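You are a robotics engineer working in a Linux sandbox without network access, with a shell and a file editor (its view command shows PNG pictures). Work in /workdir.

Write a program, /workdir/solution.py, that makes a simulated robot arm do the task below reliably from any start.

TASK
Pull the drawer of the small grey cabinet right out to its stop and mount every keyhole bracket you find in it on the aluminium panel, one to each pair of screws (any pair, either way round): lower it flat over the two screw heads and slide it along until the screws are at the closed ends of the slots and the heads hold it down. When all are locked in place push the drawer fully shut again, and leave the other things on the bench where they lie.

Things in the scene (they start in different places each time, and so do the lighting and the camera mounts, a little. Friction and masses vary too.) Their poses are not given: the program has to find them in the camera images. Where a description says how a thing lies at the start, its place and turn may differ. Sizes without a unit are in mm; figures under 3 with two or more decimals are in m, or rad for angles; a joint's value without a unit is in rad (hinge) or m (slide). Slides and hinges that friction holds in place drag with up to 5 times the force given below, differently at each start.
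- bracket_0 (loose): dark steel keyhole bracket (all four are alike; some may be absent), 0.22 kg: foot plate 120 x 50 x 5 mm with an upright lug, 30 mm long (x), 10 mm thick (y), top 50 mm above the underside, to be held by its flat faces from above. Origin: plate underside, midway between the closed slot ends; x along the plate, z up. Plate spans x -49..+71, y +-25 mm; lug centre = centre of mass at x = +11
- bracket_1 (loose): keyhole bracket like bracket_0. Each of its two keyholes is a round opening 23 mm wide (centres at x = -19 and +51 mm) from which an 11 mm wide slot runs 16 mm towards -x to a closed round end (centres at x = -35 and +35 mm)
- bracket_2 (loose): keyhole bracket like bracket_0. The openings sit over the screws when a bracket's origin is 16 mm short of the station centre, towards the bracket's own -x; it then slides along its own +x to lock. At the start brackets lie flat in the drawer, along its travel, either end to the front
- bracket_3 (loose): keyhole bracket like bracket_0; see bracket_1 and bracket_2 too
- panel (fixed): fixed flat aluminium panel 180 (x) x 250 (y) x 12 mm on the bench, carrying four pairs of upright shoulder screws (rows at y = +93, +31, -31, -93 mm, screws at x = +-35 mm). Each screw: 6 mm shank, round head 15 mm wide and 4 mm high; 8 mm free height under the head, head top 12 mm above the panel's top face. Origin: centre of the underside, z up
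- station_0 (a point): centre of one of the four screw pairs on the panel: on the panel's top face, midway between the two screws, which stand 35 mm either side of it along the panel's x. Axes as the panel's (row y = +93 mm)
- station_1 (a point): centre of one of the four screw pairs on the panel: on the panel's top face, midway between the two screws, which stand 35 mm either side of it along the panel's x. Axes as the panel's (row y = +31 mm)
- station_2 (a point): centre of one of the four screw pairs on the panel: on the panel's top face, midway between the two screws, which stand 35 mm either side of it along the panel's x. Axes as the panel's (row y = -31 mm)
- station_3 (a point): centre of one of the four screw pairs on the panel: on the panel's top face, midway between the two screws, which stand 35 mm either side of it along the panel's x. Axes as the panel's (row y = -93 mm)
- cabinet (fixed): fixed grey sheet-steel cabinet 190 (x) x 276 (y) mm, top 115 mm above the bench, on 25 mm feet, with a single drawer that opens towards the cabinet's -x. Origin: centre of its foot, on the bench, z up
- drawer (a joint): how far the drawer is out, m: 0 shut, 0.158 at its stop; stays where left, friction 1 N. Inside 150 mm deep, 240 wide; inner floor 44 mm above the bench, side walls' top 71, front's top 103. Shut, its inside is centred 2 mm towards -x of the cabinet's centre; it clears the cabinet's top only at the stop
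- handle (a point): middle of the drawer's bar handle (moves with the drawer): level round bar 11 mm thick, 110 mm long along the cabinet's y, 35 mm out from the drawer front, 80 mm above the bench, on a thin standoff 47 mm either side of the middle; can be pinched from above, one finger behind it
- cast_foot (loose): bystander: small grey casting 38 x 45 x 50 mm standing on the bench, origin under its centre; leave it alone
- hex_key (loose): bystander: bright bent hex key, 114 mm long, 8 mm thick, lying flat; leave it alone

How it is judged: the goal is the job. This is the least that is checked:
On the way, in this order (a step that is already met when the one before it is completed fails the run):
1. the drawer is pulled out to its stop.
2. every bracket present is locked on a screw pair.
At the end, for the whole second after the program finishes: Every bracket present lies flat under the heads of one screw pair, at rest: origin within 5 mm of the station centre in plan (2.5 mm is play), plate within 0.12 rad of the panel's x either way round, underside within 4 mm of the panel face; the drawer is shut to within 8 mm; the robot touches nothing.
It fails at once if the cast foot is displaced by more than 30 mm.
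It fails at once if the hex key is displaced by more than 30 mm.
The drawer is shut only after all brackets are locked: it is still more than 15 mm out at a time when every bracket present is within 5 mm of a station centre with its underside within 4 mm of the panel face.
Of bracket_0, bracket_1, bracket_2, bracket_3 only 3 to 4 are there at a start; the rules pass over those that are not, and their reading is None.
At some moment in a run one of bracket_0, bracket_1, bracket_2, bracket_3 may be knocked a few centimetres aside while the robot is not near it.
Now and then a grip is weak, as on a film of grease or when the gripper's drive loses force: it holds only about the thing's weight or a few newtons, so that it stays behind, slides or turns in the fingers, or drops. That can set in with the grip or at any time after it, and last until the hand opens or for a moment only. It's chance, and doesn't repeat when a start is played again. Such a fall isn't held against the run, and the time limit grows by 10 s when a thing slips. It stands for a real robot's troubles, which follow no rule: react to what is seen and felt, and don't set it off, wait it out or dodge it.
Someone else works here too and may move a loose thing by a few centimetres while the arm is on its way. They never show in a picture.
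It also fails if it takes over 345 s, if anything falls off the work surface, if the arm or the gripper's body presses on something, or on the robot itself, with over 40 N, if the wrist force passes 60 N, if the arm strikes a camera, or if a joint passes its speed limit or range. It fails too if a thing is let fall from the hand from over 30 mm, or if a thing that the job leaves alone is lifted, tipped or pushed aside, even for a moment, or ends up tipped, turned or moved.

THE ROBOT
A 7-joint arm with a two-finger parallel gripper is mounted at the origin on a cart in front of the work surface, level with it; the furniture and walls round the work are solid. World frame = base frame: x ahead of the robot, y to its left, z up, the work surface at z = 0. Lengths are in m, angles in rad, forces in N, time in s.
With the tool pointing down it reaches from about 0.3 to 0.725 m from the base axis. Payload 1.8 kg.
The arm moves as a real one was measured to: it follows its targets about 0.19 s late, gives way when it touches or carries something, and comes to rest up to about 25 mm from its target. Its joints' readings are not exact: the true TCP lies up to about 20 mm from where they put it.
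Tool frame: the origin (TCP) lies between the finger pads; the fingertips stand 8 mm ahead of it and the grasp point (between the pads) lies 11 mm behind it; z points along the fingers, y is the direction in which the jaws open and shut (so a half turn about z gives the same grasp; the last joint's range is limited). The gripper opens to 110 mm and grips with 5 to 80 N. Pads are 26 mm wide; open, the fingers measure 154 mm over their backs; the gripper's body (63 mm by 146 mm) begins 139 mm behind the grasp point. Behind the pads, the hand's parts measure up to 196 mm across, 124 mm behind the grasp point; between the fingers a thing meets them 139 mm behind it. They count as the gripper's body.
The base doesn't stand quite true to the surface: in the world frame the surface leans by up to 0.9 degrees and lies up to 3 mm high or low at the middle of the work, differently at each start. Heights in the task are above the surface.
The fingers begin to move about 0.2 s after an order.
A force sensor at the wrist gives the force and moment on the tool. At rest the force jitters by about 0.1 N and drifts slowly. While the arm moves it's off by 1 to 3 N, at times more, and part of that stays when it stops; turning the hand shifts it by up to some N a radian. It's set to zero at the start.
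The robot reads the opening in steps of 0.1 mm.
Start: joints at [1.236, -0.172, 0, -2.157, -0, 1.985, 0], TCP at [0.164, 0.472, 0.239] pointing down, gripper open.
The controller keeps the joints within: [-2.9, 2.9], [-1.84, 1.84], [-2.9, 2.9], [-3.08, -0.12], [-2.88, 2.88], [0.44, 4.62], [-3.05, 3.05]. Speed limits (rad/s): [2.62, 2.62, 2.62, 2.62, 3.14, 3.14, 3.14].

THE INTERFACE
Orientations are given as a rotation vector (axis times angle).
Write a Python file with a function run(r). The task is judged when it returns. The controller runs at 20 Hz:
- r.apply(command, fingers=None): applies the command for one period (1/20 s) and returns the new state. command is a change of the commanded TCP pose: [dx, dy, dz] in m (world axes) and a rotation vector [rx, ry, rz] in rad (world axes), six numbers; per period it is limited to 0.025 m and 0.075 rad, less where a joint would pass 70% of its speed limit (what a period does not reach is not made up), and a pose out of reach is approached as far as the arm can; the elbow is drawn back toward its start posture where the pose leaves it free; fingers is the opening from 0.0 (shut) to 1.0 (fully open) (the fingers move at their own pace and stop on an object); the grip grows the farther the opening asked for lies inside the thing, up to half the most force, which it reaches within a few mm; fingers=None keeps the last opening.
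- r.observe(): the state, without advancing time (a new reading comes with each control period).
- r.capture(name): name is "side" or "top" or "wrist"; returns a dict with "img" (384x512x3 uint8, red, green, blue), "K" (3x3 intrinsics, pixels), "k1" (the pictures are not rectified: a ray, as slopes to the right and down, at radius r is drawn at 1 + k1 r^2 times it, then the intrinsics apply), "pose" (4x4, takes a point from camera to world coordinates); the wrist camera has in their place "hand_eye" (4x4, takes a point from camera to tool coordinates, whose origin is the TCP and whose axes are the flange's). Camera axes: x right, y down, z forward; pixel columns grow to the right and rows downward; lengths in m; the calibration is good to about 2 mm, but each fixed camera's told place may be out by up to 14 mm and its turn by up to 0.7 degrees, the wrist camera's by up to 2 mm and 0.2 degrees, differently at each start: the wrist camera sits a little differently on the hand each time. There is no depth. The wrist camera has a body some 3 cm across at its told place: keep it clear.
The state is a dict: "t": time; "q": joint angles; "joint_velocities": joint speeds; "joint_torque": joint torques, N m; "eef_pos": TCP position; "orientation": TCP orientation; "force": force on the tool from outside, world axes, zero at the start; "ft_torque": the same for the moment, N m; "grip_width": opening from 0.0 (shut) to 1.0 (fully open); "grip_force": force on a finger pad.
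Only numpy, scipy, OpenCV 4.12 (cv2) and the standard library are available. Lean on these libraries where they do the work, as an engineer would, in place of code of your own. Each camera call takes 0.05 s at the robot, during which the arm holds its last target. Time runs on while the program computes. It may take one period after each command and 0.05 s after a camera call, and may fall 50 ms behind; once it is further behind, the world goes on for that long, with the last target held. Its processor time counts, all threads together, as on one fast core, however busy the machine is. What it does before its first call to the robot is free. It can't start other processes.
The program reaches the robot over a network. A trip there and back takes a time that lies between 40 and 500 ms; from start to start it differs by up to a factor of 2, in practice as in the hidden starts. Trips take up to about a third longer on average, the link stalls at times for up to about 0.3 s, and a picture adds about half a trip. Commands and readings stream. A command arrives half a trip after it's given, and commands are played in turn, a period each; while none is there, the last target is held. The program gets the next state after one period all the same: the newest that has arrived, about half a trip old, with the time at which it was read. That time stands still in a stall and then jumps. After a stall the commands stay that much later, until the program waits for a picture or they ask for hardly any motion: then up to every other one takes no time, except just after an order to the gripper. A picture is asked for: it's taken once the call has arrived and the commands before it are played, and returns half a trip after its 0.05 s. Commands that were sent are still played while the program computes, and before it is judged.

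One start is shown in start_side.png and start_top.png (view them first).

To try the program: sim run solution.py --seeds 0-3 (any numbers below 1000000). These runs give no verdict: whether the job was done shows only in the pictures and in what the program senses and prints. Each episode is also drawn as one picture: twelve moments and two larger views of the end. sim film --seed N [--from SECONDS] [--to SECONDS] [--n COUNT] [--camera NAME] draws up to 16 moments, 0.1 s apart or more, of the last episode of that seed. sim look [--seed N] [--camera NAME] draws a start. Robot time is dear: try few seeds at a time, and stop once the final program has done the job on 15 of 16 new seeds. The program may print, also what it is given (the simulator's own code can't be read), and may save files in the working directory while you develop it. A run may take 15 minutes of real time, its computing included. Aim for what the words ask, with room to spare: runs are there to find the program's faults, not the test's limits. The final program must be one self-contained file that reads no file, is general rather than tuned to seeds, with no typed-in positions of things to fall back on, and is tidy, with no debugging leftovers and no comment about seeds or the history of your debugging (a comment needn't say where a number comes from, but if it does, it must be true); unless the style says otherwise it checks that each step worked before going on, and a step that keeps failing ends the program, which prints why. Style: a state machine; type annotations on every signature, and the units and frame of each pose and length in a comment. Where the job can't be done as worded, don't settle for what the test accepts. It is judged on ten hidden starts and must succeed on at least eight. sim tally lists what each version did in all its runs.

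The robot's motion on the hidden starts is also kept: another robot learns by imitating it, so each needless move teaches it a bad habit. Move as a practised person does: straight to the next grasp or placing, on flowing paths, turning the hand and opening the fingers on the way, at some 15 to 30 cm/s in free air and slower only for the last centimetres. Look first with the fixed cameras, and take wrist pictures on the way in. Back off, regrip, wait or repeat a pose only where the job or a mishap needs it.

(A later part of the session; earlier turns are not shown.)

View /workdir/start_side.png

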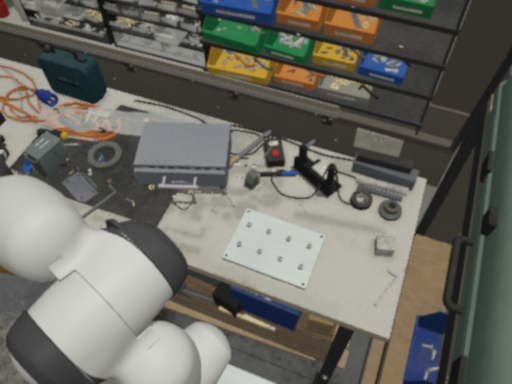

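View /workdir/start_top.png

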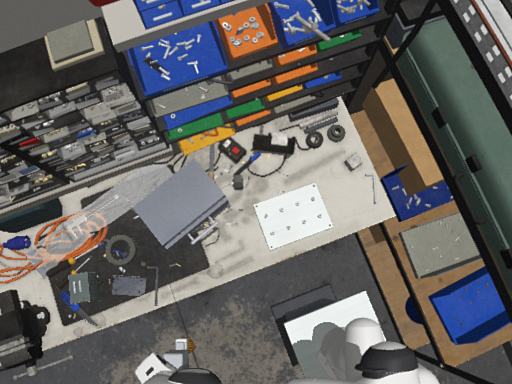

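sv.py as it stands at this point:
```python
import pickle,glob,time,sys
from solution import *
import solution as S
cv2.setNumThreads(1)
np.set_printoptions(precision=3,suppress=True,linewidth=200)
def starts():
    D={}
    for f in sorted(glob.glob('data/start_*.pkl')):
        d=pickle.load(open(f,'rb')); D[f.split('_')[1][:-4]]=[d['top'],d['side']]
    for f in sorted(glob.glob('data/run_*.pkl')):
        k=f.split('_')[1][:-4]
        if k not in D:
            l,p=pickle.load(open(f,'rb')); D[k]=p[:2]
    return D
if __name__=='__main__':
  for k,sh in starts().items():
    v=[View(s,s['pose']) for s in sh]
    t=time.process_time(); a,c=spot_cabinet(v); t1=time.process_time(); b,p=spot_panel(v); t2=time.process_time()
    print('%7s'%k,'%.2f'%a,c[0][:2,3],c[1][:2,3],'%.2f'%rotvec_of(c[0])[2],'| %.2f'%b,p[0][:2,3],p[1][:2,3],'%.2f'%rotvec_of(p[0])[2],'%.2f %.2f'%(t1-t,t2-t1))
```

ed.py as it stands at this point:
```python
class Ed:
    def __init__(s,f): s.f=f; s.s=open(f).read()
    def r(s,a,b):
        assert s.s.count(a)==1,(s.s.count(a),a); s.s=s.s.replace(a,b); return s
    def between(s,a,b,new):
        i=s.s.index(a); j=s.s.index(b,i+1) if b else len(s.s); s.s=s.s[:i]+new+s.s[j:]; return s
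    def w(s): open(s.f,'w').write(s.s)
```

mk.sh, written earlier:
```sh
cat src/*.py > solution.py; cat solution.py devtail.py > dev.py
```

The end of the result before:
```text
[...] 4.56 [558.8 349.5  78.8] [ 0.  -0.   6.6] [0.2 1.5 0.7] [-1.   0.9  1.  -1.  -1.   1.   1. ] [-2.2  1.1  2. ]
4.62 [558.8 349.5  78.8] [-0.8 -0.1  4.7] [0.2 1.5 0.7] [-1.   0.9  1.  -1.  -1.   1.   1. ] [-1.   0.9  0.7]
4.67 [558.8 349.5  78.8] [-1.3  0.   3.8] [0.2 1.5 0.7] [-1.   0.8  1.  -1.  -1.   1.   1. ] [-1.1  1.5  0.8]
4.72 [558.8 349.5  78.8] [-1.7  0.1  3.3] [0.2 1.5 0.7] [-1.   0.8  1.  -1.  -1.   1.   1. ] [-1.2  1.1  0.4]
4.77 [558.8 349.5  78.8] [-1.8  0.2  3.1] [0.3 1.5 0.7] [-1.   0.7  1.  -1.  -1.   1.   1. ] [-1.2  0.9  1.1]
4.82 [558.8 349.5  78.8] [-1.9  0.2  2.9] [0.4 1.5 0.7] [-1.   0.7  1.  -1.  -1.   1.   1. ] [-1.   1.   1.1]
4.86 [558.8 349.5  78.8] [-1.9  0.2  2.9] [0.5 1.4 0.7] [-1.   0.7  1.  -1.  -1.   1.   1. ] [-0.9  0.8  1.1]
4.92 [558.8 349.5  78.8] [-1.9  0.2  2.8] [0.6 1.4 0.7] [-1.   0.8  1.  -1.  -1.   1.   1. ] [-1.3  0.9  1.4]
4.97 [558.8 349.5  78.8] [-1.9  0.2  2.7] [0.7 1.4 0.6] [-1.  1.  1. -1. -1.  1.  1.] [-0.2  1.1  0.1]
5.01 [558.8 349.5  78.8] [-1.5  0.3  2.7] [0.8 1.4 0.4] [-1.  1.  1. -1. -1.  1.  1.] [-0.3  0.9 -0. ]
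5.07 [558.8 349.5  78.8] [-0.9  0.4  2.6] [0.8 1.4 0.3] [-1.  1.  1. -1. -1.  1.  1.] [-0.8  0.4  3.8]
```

```bash
cd /workdir && cat > sv2.py <<'EOF'
from sv import *
def ranked(plans, cell, rate):
    middle = np.array(plans[0].shape[1::-1]) / 2
    slack = round(0.022 / cell); out=[]
    for yaw in np.arange(-np.pi / 2, np.pi / 2, 0.05):
        turn = pose(rotvec=UP * yaw)[:2, :2]
        size = (2 * abs(turn.T) @ middle).astype(int)
        warp = np.c_[turn, middle - turn @ size / 2]
        W=lambda p: cv2.warpAffine(p, warp, size.tolist(), flags=cv2.INTER_LINEAR | cv2.WARP_INVERSE_MAP)
        ratings = [rate(W(plan), yaw) for plan in plans]
        together = np.mean([cv2.dilate(rating, np.ones((2 * slack + 1,) * 2, np.uint8)) for rating in ratings], 0)
        if MASK:
            m=np.zeros(plans[0].shape[:2],np.uint8); k=round(0.09/cell); m[k:-k,k:-k]=1; together[W(m)==0]=-1
        for _ in range(2):
            _, score, _, place = cv2.minMaxLoc(together)
            out.append((score,*(BENCH_CORNERS[0]+cell*warp@[*place,1]),yaw)); cv2.circle(together,place,round(.08/cell),-1,-1)
    out=np.array(sorted(out,reverse=True)); b=out[0]
    r=out[(norm(out[:,1:3]-b[1:3],axis=1)>0.07)|(abs(np.sin(out[:,3]-b[3]))>0.2)][0]
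    return b,r
S.best_placing=ranked
MASK=int(sys.argv[1]); R=[]
for k,sh in starts().items():
    v=[View(s,s['pose']) for s in sh]
    a,b=S.spot_cabinet(v); c,d=S.spot_panel(v); R.append((int(k),*a,*b,*c,*d))
R=np.array(R)
np.set_printoptions(precision=2)
print('cab'); print(R[np.argsort(R[:,1]-R[:,5])][:8,:9])
print('panel'); print(R[np.argsort(R[:,9]-R[:,13])][:8][:,[0,*range(9,17)]])
EOF
python3 sv2.py 0; python3 sv2.py 1
```

```text
cab
[[320588.        0.45      0.66      0.39      0.28      0.45      0.98      0.61     -0.07]
 [443288.        0.48      0.67      0.38      0.23      0.48      0.98      0.62     -0.07]
 [501943.        0.5       0.98      0.6      -0.07      0.48      0.67      0.37      0.23]
 [843566.        0.5       0.68      0.33      0.28      0.48      0.98      0.59     -0.07]
 [254823.        0.46      0.67      0.36      0.33      0.43      0.98      0.62     -0.07]
 [377601.        0.5       0.66      0.35      0.28      0.47      0.98      0.62     -0.07]
 [827846.        0.4       0.66      0.32      0.28      0.36      0.2       0.59      0.08]
 [124379.        0.45      0.65      0.35      0.33      0.39      0.2       0.61      0.08]]
panel
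[[827846.        0.38      0.58     -0.08     -0.12      0.27      1.05     -0.38     -1.42]
 [277779.        0.37      0.51     -0.08      0.23      0.27      0.18      0.55     -1.47]
 [ 60339.        0.44      0.47     -0.12     -0.12      0.33      0.51     -0.04     -0.12]
 [ 25156.        0.55      0.51     -0.14      0.03      0.39      0.54     -0.07      0.03]
 [376378.        0.53      0.5      -0.15      0.23      0.37      0.56     -0.21      0.28]
 [377601.        0.58      0.51     -0.08      0.13      0.4       0.52      0.        0.13]
 [771335.        0.51      0.47      0.03     -0.17      0.34      0.5       0.1      -0.12]
 [295680.        0.55      0.51     -0.1       0.08      0.38      0.53     -0.02      0.08]]
cab
[[771335.        0.52      0.64      0.35      0.33      0.21      0.41     -0.22     -0.02]
 [437206.        0.52      0.66      0.35      0.23      0.15      0.41     -0.2      -0.02]
 [128304.        0.48      0.64      0.37      0.28      0.11      0.41     -0.19     -0.02]
 [866226.        0.49      0.66      0.33      0.33      0.12      0.42     -0.21     -0.02]
 [ 39996.        0.48      0.66      0.35      0.28      0.1       0.42     -0.22     -0.02]
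 [939449.        0.45      0.63      0.39      0.23      0.06      0.69      0.44      0.23]
 [299289.        0.54      0.63      0.36      0.33      0.16      0.42     -0.23     -0.02]
 [126728.        0.47      0.65      0.35      0.23      0.08      0.41     -0.23     -0.02]]
panel
[[ 60339.        0.44      0.47     -0.12     -0.12      0.33      0.51     -0.04     -0.12]
 [277779.        0.37      0.51     -0.08      0.23      0.24      0.53      0.        0.23]
 [ 25156.        0.55      0.51     -0.14      0.03      0.39      0.54     -0.07      0.03]
 [827846.        0.38      0.58     -0.08     -0.12      0.22      0.61     -0.15     -0.12]
 [376378.        0.53      0.5      -0.15      0.23      0.37      0.56     -0.21      0.28]
 [377601.        0.58      0.51     -0.08      0.13      0.4       0.52      0.        0.13]
 [771335.        0.51      0.47      0.03     -0.17      0.34      0.5       0.1      -0.12]
 [295680.        0.55      0.51     -0.1       0.08      0.38      0.53     -0.02      0.08]]
```

```bash
cd /workdir && cat > fix3.py <<'EOF'
from ed import *
(Ed('src/30_cab.py')
.r('''    best: tuple[float, list[Array]] = (-np.inf, [])
''','''    margin = round(0.09 / cell)                             # cells; the plan's border would pass for an edge
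    inside = np.zeros(plans[0].shape[:2], np.uint8)
    inside[margin:-margin, margin:-margin] = 1
    best: tuple[float, list[Array]] = (-np.inf, [])
''')
.r('''        ratings = [rate(cv2.warpAffine(plan, warp, size.tolist(), flags=cv2.INTER_LINEAR | cv2.WARP_INVERSE_MAP), yaw)
                   for plan in plans]
''','''        turned = partial(cv2.warpAffine, M=warp, dsize=size.tolist(), flags=cv2.INTER_LINEAR | cv2.WARP_INVERSE_MAP)
        ratings = [rate(turned(plan), yaw) for plan in plans]
''')
.r("cv2.minMaxLoc(together)","cv2.minMaxLoc(together, turned(inside))")
.r('''        return sum(beside(pairs, 0, y, cell) for y in STATION_ROWS) / 4 - 1.5 * cv2.blur(plan, (41, 59))
''','''        rows = np.array([beside(pairs, 0, y, cell) for y in STATION_ROWS])
        return (rows.mean(0) + rows.min(0)) / 2 - 1.5 * cv2.blur(plan, (41, 59))
''').w())
(Ed('src/10_arm.py')
.r('''        """Whether the TCP as read has caught up with the reference."""
        return bool(norm(self.error(self.reference)[:3]) < 0.005)
''','''        """Whether the TCP as read has caught up with the reference, or friction holds it just short."""
        return bool(norm(self.error(self.reference)[:3]) < (0.01 if self.speed < 0.005 else 0.005))
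''').w())
EOF
python3 fix3.py; sh mk.sh; python3 sv2.py 1; python3 sv.py | awk '{print}' | sort -k2 | head -50
```

```text
cab
[[771335.        0.52      0.64      0.35      0.33      0.21      0.41     -0.22     -0.02]
 [437206.        0.52      0.66      0.35      0.23      0.15      0.41     -0.2      -0.02]
 [128304.        0.48      0.64      0.37      0.28      0.11      0.41     -0.19     -0.02]
 [866226.        0.49      0.66      0.33      0.33      0.12      0.42     -0.21     -0.02]
 [ 39996.        0.48      0.66      0.35      0.28      0.1       0.42     -0.22     -0.02]
 [939449.        0.45      0.63      0.39      0.23      0.06      0.69      0.44      0.23]
 [299289.        0.54      0.63      0.36      0.33      0.16      0.42     -0.23     -0.02]
 [126728.        0.47      0.65      0.35      0.23      0.08      0.41     -0.23     -0.02]]
panel
[[376378.        0.52      0.5      -0.15      0.23      0.34      0.57     -0.21      0.28]
 [492374.        0.49      0.52     -0.1       0.08      0.23      0.45     -0.05      0.08]
 [771335.        0.51      0.47      0.03     -0.17      0.24      0.51      0.09     -0.12]
 [827846.        0.37      0.58     -0.08     -0.12      0.09      0.61     -0.15     -0.12]
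 [ 60339.        0.44      0.47     -0.11     -0.12      0.16      0.51     -0.04     -0.12]
 [277779.        0.37      0.51     -0.08      0.23      0.08      0.44     -0.04      0.28]
 [254823.        0.57      0.56     -0.05      0.33      0.27      0.57     -0.08     -1.22]
 [173085.        0.56      0.5      -0.07      0.28      0.25      0.51     -0.09     -1.27]]
 827846 0.40 [0.68  0.337] [0.678 0.341] 0.28 | 0.37 [ 0.596 -0.067] [ 0.601 -0.06 ] -0.12 0.21 0.21
 939449 0.45 [0.645 0.411] [0.645 0.411] 0.23 | 0.57 [ 0.57  -0.094] [ 0.566 -0.093] -0.17 0.21 0.21
 124379 0.45 [0.66  0.355] [0.663 0.377] 0.33 | 0.57 [ 0.521 -0.124] [ 0.518 -0.108] 0.38 0.20 0.20
 320588 0.45 [0.677 0.419] [0.671 0.386] 0.28 | 0.57 [ 0.478 -0.05 ] [ 0.466 -0.086] 0.08 0.18 0.18
 254823 0.46 [0.689 0.364] [0.663 0.377] 0.33 | 0.57 [ 0.583 -0.038] [ 0.555 -0.027] 0.33 0.20 0.21
 126728 0.47 [0.662 0.358] [0.664 0.374] 0.23 | 0.57 [ 0.552 -0.02 ] [ 0.542 -0.003] 0.33 0.18 0.20
 128304 0.48 [0.644 0.389] [0.657 0.361] 0.28 | 0.55 [0.478 0.013] [ 0.489 -0.017] -0.17 0.20 0.20
 451425 0.48 [0.646 0.415] [0.648 0.383] 0.38 | 0.53 [ 0.54  -0.026] [ 0.547 -0.057] -0.02 0.19 0.21
  29946 0.48 [0.652 0.36 ] [0.676 0.367] 0.28 | 0.54 [ 0.486 -0.1  ] [ 0.505 -0.095] 0.28 0.21 0.21
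  39996 0.48 [0.659 0.372] [0.672 0.365] 0.28 | 0.56 [ 0.58  -0.069] [ 0.58  -0.069] -0.12 0.20 0.22
 501943 0.48 [0.685 0.394] [0.655 0.367] 0.23 | 0.54 [ 0.574 -0.094] [ 0.536 -0.107] -0.17 0.20 0.21
 443288 0.48 [0.689 0.4  ] [0.67  0.391] 0.23 | 0.52 [0.509 0.001] [ 0.483 -0.009] -0.22 0.21 0.21
 277779 0.49 [0.637 0.34 ] [0.655 0.35 ] 0.28 | 0.37 [ 0.512 -0.055] [ 0.523 -0.049] 0.23 0.21 0.20
 143640 0.49 [0.652 0.394] [0.648 0.377] 0.33 | 0.56 [ 0.523 -0.111] [ 0.519 -0.122] -0.02 0.18 0.20
  60339 0.49 [0.67 0.37] [0.652 0.381] 0.23 | 0.44 [ 0.498 -0.106] [ 0.491 -0.093] -0.12 0.20 0.21
 866226 0.49 [0.675 0.359] [0.675 0.359] 0.33 | 0.58 [ 0.469 -0.059] [ 0.465 -0.067] -0.02 0.21 0.20
 164679 0.50 [0.669 0.396] [0.666 0.41 ] 0.23 | 0.58 [ 0.558 -0.012] [0.547 0.001] 0.23 0.19 0.20
 377601 0.50 [0.673 0.361] [0.651 0.365] 0.28 | 0.57 [ 0.527 -0.062] [ 0.506 -0.057] 0.13 0.20 0.20
 444428 0.50 [0.673 0.388] [0.673 0.388] 0.38 | 0.61 [ 0.51  -0.031] [ 0.505 -0.034] -0.22 0.20 0.20
 843566 0.50 [0.692 0.35 ] [0.663 0.342] 0.28 | 0.58 [ 0.492 -0.092] [ 0.462 -0.106] -0.17 0.20 0.21
 295680 0.51 [0.652 0.394] [0.638 0.389] 0.33 | 0.55 [ 0.535 -0.076] [ 0.519 -0.074] 0.08 0.19 0.19
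  90780 0.51 [0.674 0.356] [0.668 0.359] 0.28 | 0.50 [ 0.518 -0.006] [ 0.498 -0.004] -0.12 0.18 0.19
 771335 0.52 [0.627 0.359] [0.654 0.373] 0.33 | 0.51 [0.475 0.037] [0.492 0.046] -0.17 0.20 0.20
 340512 0.52 [0.642 0.378] [0.632 0.375] 0.28 | 0.53 [ 0.476 -0.118] [ 0.468 -0.114] -0.02 0.19 0.19
 147075 0.52 [0.656 0.387] [0.662 0.384] 0.23 | 0.58 [ 0.484 -0.118] [ 0.48  -0.125] -0.02 0.19 0.20
 437206 0.52 [0.664 0.374] [0.675 0.371] 0.23 | 0.55 [ 0.531 -0.024] [ 0.534 -0.028] -0.17 0.20 0.20
 120507 0.52 [0.665 0.396] [0.661 0.39 ] 0.18 | 0.55 [ 0.514 -0.015] [ 0.502 -0.022] -0.07 0.20 0.21
  67858 0.53 [0.641 0.364] [0.659 0.359] 0.33 | 0.54 [ 0.572 -0.086] [ 0.591 -0.089] -0.17 0.20 0.20
 193175 0.53 [0.657 0.361] [0.671 0.35 ] 0.28 | 0.54 [ 0.457 -0.067] [ 0.463 -0.082] 0.13 0.20 0.20
 966313 0.53 [0.666 0.379] [0.667 0.363] 0.38 | 0.51 [ 0.498 -0.084] [ 0.5   -0.099] 0.18 0.19 0.21
  84354 0.53 [0.671 0.386] [0.678 0.403] 0.23 | 0.58 [ 0.57 -0.1 ] [ 0.57  -0.097] -0.22 0.21 0.21
 299289 0.54 [0.64  0.384] [0.638 0.389] 0.33 | 0.58 [0.549 0.019] [0.546 0.03 ] 0.28 0.19 0.20
 492374 0.54 [0.658 0.378] [0.654 0.372] 0.23 | 0.49 [ 0.542 -0.072] [ 0.531 -0.073] 0.08 0.21 0.22
 961967 0.55 [0.628 0.376] [0.657 0.383] 0.23 | 0.49 [ 0.476 -0.022] [ 0.504 -0.019] -0.17 0.19 0.19
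 251644 0.55 [0.643 0.359] [0.651 0.367] 0.33 | 0.49 [ 0.508 -0.105] [ 0.518 -0.089] 0.33 0.19 0.21
 280197 0.55 [0.657 0.361] [0.685 0.374] 0.28 | 0.55 [ 0.498 -0.025] [ 0.51  -0.011] -0.07 0.20 0.20
  25156 0.55 [0.671 0.369] [0.668 0.363] 0.33 | 0.55 [ 0.534 -0.117] [ 0.527 -0.125] 0.03 0.21 0.20
 869886 0.55 [0.674 0.417] [0.669 0.396] 0.23 | 0.58 [ 0.541 -0.012] [ 0.533 -0.023] 0.33 0.18 0.18
 173085 0.57 [0.646 0.363] [0.65 0.37] 0.28 | 0.56 [ 0.519 -0.046] [ 0.521 -0.038] 0.28 0.18 0.22
  52085 0.57 [0.659 0.382] [0.644 0.381] 0.38 | 0.60 [ 0.489 -0.106] [ 0.471 -0.116] 0.13 0.20 0.21
 398350 0.57 [0.669 0.391] [0.643 0.357] 0.28 | 0.54 [ 0.492 -0.122] [ 0.467 -0.152] 0.08 0.19 0.19
 376378 0.58 [0.651 0.351] [0.654 0.358] 0.33 | 0.52 [ 0.522 -0.132] [ 0.517 -0.126] 0.23 0.18 0.19
 166551 0.58 [0.661 0.363] [0.672 0.381] 0.23 | 0.52 [ 0.596 -0.09 ] [ 0.594 -0.078] -0.22 0.19 0.18
 130348 0.59 [0.646 0.35 ] [0.646 0.35 ] 0.33 | 0.53 [ 0.543 -0.069] [ 0.544 -0.062] -0.17 0.19 0.18
 362615 0.59 [0.678 0.357] [0.683 0.378] 0.23 | 0.56 [ 0.517 -0.126] [ 0.518 -0.113] 0.23 0.18 0.19
 159987 0.60 [0.646 0.4  ] [0.654 0.392] 0.28 | 0.54 [ 0.484 -0.032] [ 0.485 -0.044] 0.13 0.19 0.19
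```

```bash
cd /workdir && cat > sv3.py <<'EOF'
from sv import *
T=[]
for k,sh in starts().items():
    v=[View(s,s['pose']) for s in sh]
    b,p=spot_panel(v); P=trim_panel(v[0],p[0])
    px=v[0].project(transform(P,PANEL_DOTS)); c=px.mean(0); M=np.array([[2,0,90-2*c[0]],[0,2,90-2*c[1]]])
    im=cv2.warpAffine(sh[0]['img'][...,::-1].copy(),M,(180,180))
    for q in px: cv2.circle(im,np.round((M@[*q,1])*16).astype(int),16,(0,0,255),-1,cv2.LINE_AA,4)
    T.append(im)
T+=[T[0]*0]*(-len(T)%8); cv2.imwrite('o.png',np.vstack([np.hstack(T[i:i+8]) for i in range(0,len(T),8)]))
np.set_printoptions(precision=0)
rng=np.random.default_rng(0)
for f in sorted(glob.glob('data/run_*.pkl')):
    l,p=pickle.load(open(f,'rb'))
    def V(x): return View(x,pose(x['s']['eef_pos'],x['s']['orientation'])@x['hand_eye'])
    x=p[2]; v=V(x); g=x['job']['cabinet']; c=locate_cabinet(v,SHUT_OUTLINE,g,0.045)
    ok=0
    for i in range(8):
        a=i*np.pi/4; t=time.process_time(); c2=locate_cabinet(v,SHUT_OUTLINE,c@pose((.055*np.cos(a),.055*np.sin(a),rng.uniform(-.018,.018)),UP*rng.uniform(-.05,.05)),0.06); t=time.process_time()-t
        ok+= c2 is not None and norm(transform(c2,HANDLE)-transform(c,HANDLE))<0.003
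    s='%s cab %s ok %d %.2fs'%(f[9:-4],twist_between(g,c)[[0,1,2,5]]*1e3,ok,t)
    xs=[x for x in p if x['tag']=='seat' and not x['job'].get('panel_measured',False)] or [x for x in p if x['tag']=='seat']
    if xs:
        v=V(xs[0]); c=locate_panel(v,xs[0]['job']['panel'],0.03); g=p[3]['job']['panel']; ok=0
        for i in range(8):
            a=i*np.pi/4; t=time.process_time(); c2=locate_panel(v,c@pose((.028*np.cos(a),.028*np.sin(a),rng.uniform(-.015,.015)),UP*rng.uniform(-.05,.05)),0.03); t=time.process_time()-t
            ok+= c2 is not None and norm(twist_between(c,c2)[:3])<0.002
        s+=' | panel %s ok %d %.2fs'%(twist_between(g,c)[[0,1,2,5]]*1e3,ok,t)
    print(s)
EOF
python3 sv3.py
```

View /workdir/o.png

```text
120507 cab [18. -5. 13. 49.] ok 6 0.03s | panel [-5. -8. -8. -7.] ok 8 0.02s
130348 cab [ 9.  3. 10. 12.] ok 7 0.02s | panel [-4. -2. -4. 33.] ok 8 0.02s
143640 cab [18. 11.  9. 45.] ok 8 0.03s | panel [-11.  -6.  -0.   9.] ok 8 0.02s
147075 cab [32. -3.  4. 14.] ok 1 0.02s
164679 cab [ 13. -10.  17.  37.] ok 7 0.02s | panel [-6. -7. -8. 31.] ok 8 0.02s
166551 cab [ -2. -19.  14.   1.] ok 5 0.04s | panel [-4.  3. -9. 18.] ok 8 0.02s
193175 cab [24. -6. 16. 11.] ok 7 0.02s | panel [-3. -6. -9.  1.] ok 8 0.02s
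254823 cab [ 12. -15.   9.  45.] ok 8 0.07s | panel [-4. -6. -1. 37.] ok 8 0.02s
280197 cab [  8. -10.  13.  16.] ok 6 0.02s | panel [-10.  -1.  -2.  35.] ok 8 0.02s
29946 cab [11. -1. 14.  6.] ok 6 0.03s | panel [-8.  3. -2. -1.] ok 8 0.02s
362615 cab [ 12. -18.  11.  21.] ok 8 0.02s | panel [-4. -6. -2. 44.] ok 8 0.02s
377601 cab [16. -5. 15. 14.] ok 7 0.02s | panel [-6. -7. -5. 11.] ok 8 0.02s
437206 cab [22. -3. 12.  4.] ok 6 0.02s | panel [-2. -5. -2. 43.] ok 8 0.02s
443288 cab [13. -4. 11. 48.] ok 5 0.04s | panel [ -9.  -9.  -2. -12.] ok 8 0.02s
451425 cab [28. -6. 10. 30.] ok 8 0.02s | panel [-13.  -8.  -1.  32.] ok 8 0.02s
84354 cab [15. -5. 11. 42.] ok 6 0.04s | panel [-4. -8. -7. 12.] ok 8 0.02s
939449 cab [ 19. -15.  12.  24.] ok 4 0.02s | panel [-11.  -7.  -0.   5.] ok 8 0.02s
961967 cab [ 21. -10.   4.  -2.] ok 6 0.06s | panel [-7.  4. -1. 14.] ok 8 0.02s
966313 cab [ 23. -11.   7.  14.] ok 8 0.03s | panel [-20.  -7.   1.  16.] ok 8 0.02s
```

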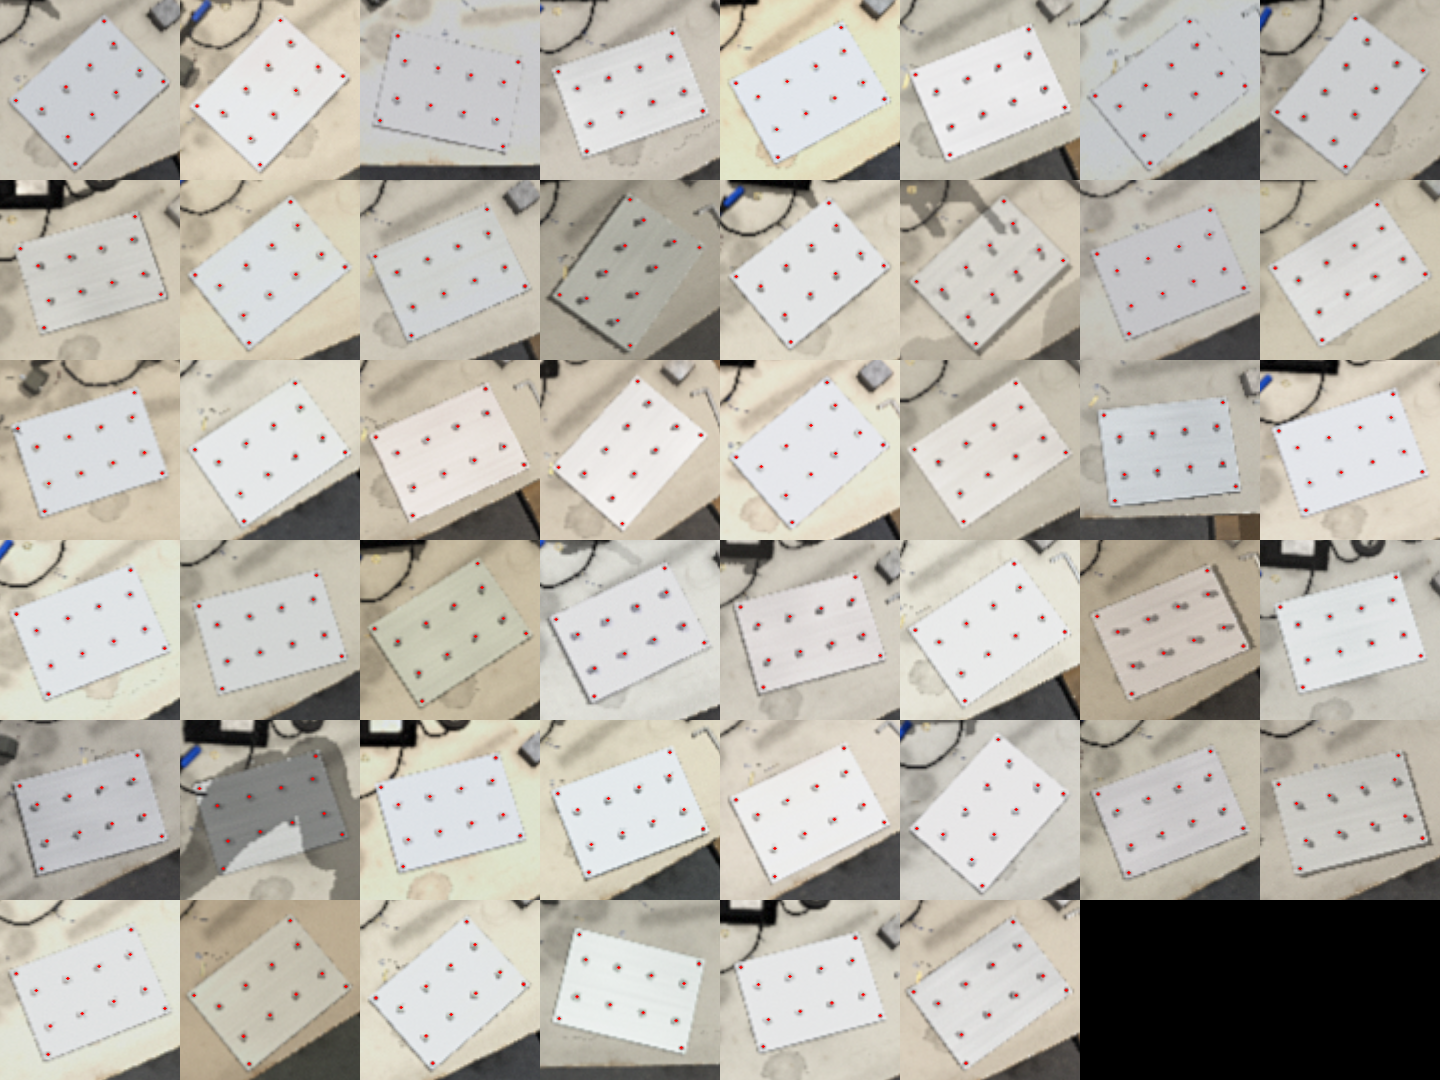

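```bash
cd /workdir && cat > sv4.py <<'EOF'
from sv import *
np.set_printoptions(precision=0)
rng=np.random.default_rng(0)
def V(x): return View(x,pose(x['s']['eef_pos'],x['s']['orientation'])@x['hand_eye'])
def old(view,guess):
    guesses = [guess @ pose(UP * 0.012 * rise, UP * 0.04 * yaw) for rise in (-1,0,1) for yaw in (-1,0,1)]
    rough = search(view, SHUT_OUTLINE, guesses, .045, 0.003)[1]
    return fit(view, SHUT_OUTLINE, rough, (0.01, 0.01, .009, 0.012, 0.012, 0.05), (5, 3, 2, 1.5))
def new(view,guess):
    o=SHUT_OUTLINE
    rough=search(view,o,[guess@pose(UP*r,UP*y) for r in (-.015,0,.015) for y in (-.04,0,.04)],.055,.003)[1]
    fits=[]
    for r in (-.02,-.01,0,.01,.02):
        c=search(view,o,[rough@pose(UP*r,UP*y) for y in (-.03,0,.03)],.02,.002)[1]
        s,c=fit(view,o,c,(0.01, 0.01, .009, 0.012, 0.012, 0.05), (5, 3, 2, 1.5))
        fits.append((s,c))
    return max(fits,key=itemgetter(0))
T=[]
for f in sorted(glob.glob('data/run_*.pkl')):
    l,p=pickle.load(open(f,'rb'))
    x=p[2]; v=V(x); g=x['job']['cabinet']; s0,c0=old(v,g); t=time.process_time(); s,c=new(v,g); t=time.process_time()-t
    E=[];F=[]
    for i in range(12):
        a=i*np.pi/6; g2=c@pose((.04*np.cos(a),.04*np.sin(a),rng.uniform(-.02,.02)),UP*rng.uniform(-.06,.06))
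        E.append(norm(transform(old(v,g2)[1],HANDLE)-transform(c,HANDLE))*1e3); F.append(norm(transform(new(v,g2)[1],HANDLE)-transform(c,HANDLE))*1e3)
    print(f[9:-4],'%.2f %.2f %.2fs'%(s0,s,t),(transform(c0,HANDLE)-transform(c,HANDLE))*1e3,np.array(E),np.array(F))
    if f[9:-4] in('147075','939449'):
      for C in (c0,c):
        im=cv2.resize(x['img'][...,::-1],None,fx=1.5,fy=1.5)
        for q in v.project(transform(C,SHUT_OUTLINE[:,:3])): cv2.circle(im,np.round((q*1.5+.25)*16).astype(int),16,(0,0,255),-1,cv2.LINE_AA,4)
        T.append(im)
cv2.imwrite('o.png',np.vstack([np.hstack(T[:2]),np.hstack(T[2:])]))
EOF
python3 sv4.py
```

View /workdir/o.png

```text
120507 0.84 0.83 0.06s [-0.  0. -0.] [1. 0. 2. 1. 2. 0. 0. 0. 1. 1. 4. 0.] [2. 2. 0. 0. 0. 2. 0. 0. 0. 0. 0. 0.]
130348 0.70 0.68 0.05s [ 0. -0. -0.] [ 0. 14.  0. 34.  0.  0.  0.  0.  0.  0.  0.  0.] [0. 0. 0. 0. 0. 0. 0. 0. 0. 0. 0. 0.]
143640 0.87 0.88 0.06s [ 0. -0. -0.] [0. 0. 0. 0. 0. 0. 0. 0. 0. 0. 0. 0.] [0. 0. 0. 0. 0. 0. 0. 0. 0. 0. 0. 0.]
147075 0.58 0.72 0.06s [ 0.  3. -8.] [1. 5. 2. 0. 1. 2. 2. 1. 2. 0. 2. 0.] [0. 0. 0. 0. 2. 0. 0. 2. 0. 2. 0. 2.]
164679 0.80 0.78 0.05s [-0.  0.  0.] [0. 0. 0. 0. 0. 0. 0. 0. 2. 0. 0. 0.] [0. 0. 0. 0. 0. 0. 0. 0. 0. 0. 0. 0.]
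166551 0.59 0.63 0.06s [-2. -0.  6.] [6. 6. 1. 0. 0. 0. 0. 6. 8. 6. 6. 6.] [0. 0. 6. 6. 0. 0. 0. 0. 0. 6. 6. 0.]
193175 0.84 0.84 0.06s [-0.  0.  0.] [0. 0. 1. 0. 0. 0. 0. 0. 0. 0. 1. 0.] [0. 0. 0. 0. 0. 0. 0. 0. 0. 0. 0. 0.]
254823 0.81 0.84 0.06s [ 0. -0. -0.] [16.  0.  1. 16.  1.  1.  1.  1.  1.  0.  7.  1.] [1. 1. 1. 1. 1. 0. 1. 1. 1. 1. 1. 1.]
280197 0.59 0.62 0.05s [ 0. -0. -1.] [2. 2. 2. 4. 1. 2. 1. 0. 1. 0. 2. 2.] [4. 4. 4. 0. 0. 3. 0. 0. 2. 3. 2. 2.]
29946 0.63 0.65 0.06s [-0. -0.  0.] [1. 1. 9. 0. 8. 1. 0. 0. 0. 0. 1. 7.] [0. 1. 0. 0. 0. 1. 1. 1. 1. 0. 0. 2.]
362615 0.80 0.82 0.06s [ 0. -0. -0.] [0. 0. 0. 1. 0. 0. 1. 0. 0. 0. 0. 0.] [0. 0. 0. 0. 0. 0. 0. 0. 0. 0. 0. 0.]
377601 0.62 0.62 0.05s [ 0. -0. -0.] [ 0.  1. 20.  1. 20.  0.  0.  2.  0.  1.  0.  1.] [1. 0. 1. 0. 0. 1. 0. 0. 2. 1. 1. 1.]
437206 0.72 0.74 0.05s [-0. -0.  0.] [1. 1. 1. 1. 1. 1. 1. 1. 1. 1. 1. 1.] [1. 1. 1. 1. 1. 1. 1. 1. 1. 1. 1. 1.]
443288 0.70 0.71 0.05s [ 0. -0. -0.] [0. 0. 0. 0. 2. 0. 0. 0. 0. 1. 2. 0.] [0. 0. 0. 0. 0. 0. 0. 0. 0. 0. 0. 0.]
451425 0.83 0.84 0.06s [-0. -0.  0.] [0. 0. 0. 0. 0. 0. 0. 2. 0. 0. 0. 0.] [0. 0. 0. 0. 0. 0. 0. 0. 0. 0. 0. 0.]
84354 0.72 0.70 0.06s [ 0. -0.  0.] [0. 0. 1. 0. 0. 7. 1. 0. 1. 0. 0. 0.] [0. 0. 1. 1. 0. 1. 0. 0. 0. 0. 0. 0.]
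939449 0.72 0.73 0.05s [-0. -0.  0.] [0. 0. 0. 0. 0. 0. 7. 0. 0. 0. 1. 0.] [0. 0. 0. 0. 0. 0. 0. 0. 0. 0. 0. 0.]
961967 0.70 0.73 0.06s [ 0. -0. -0.] [0. 0. 3. 3. 0. 0. 0. 0. 0. 0. 0. 0.] [0. 3. 0. 0. 0. 3. 0. 0. 0. 0. 3. 1.]
966313 0.80 0.83 0.06s [-0.  0.  0.] [0. 0. 1. 0. 0. 0. 0. 0. 0. 0. 0. 0.] [0. 0. 0. 0. 0. 0. 0. 0. 0. 0. 0. 0.]
```

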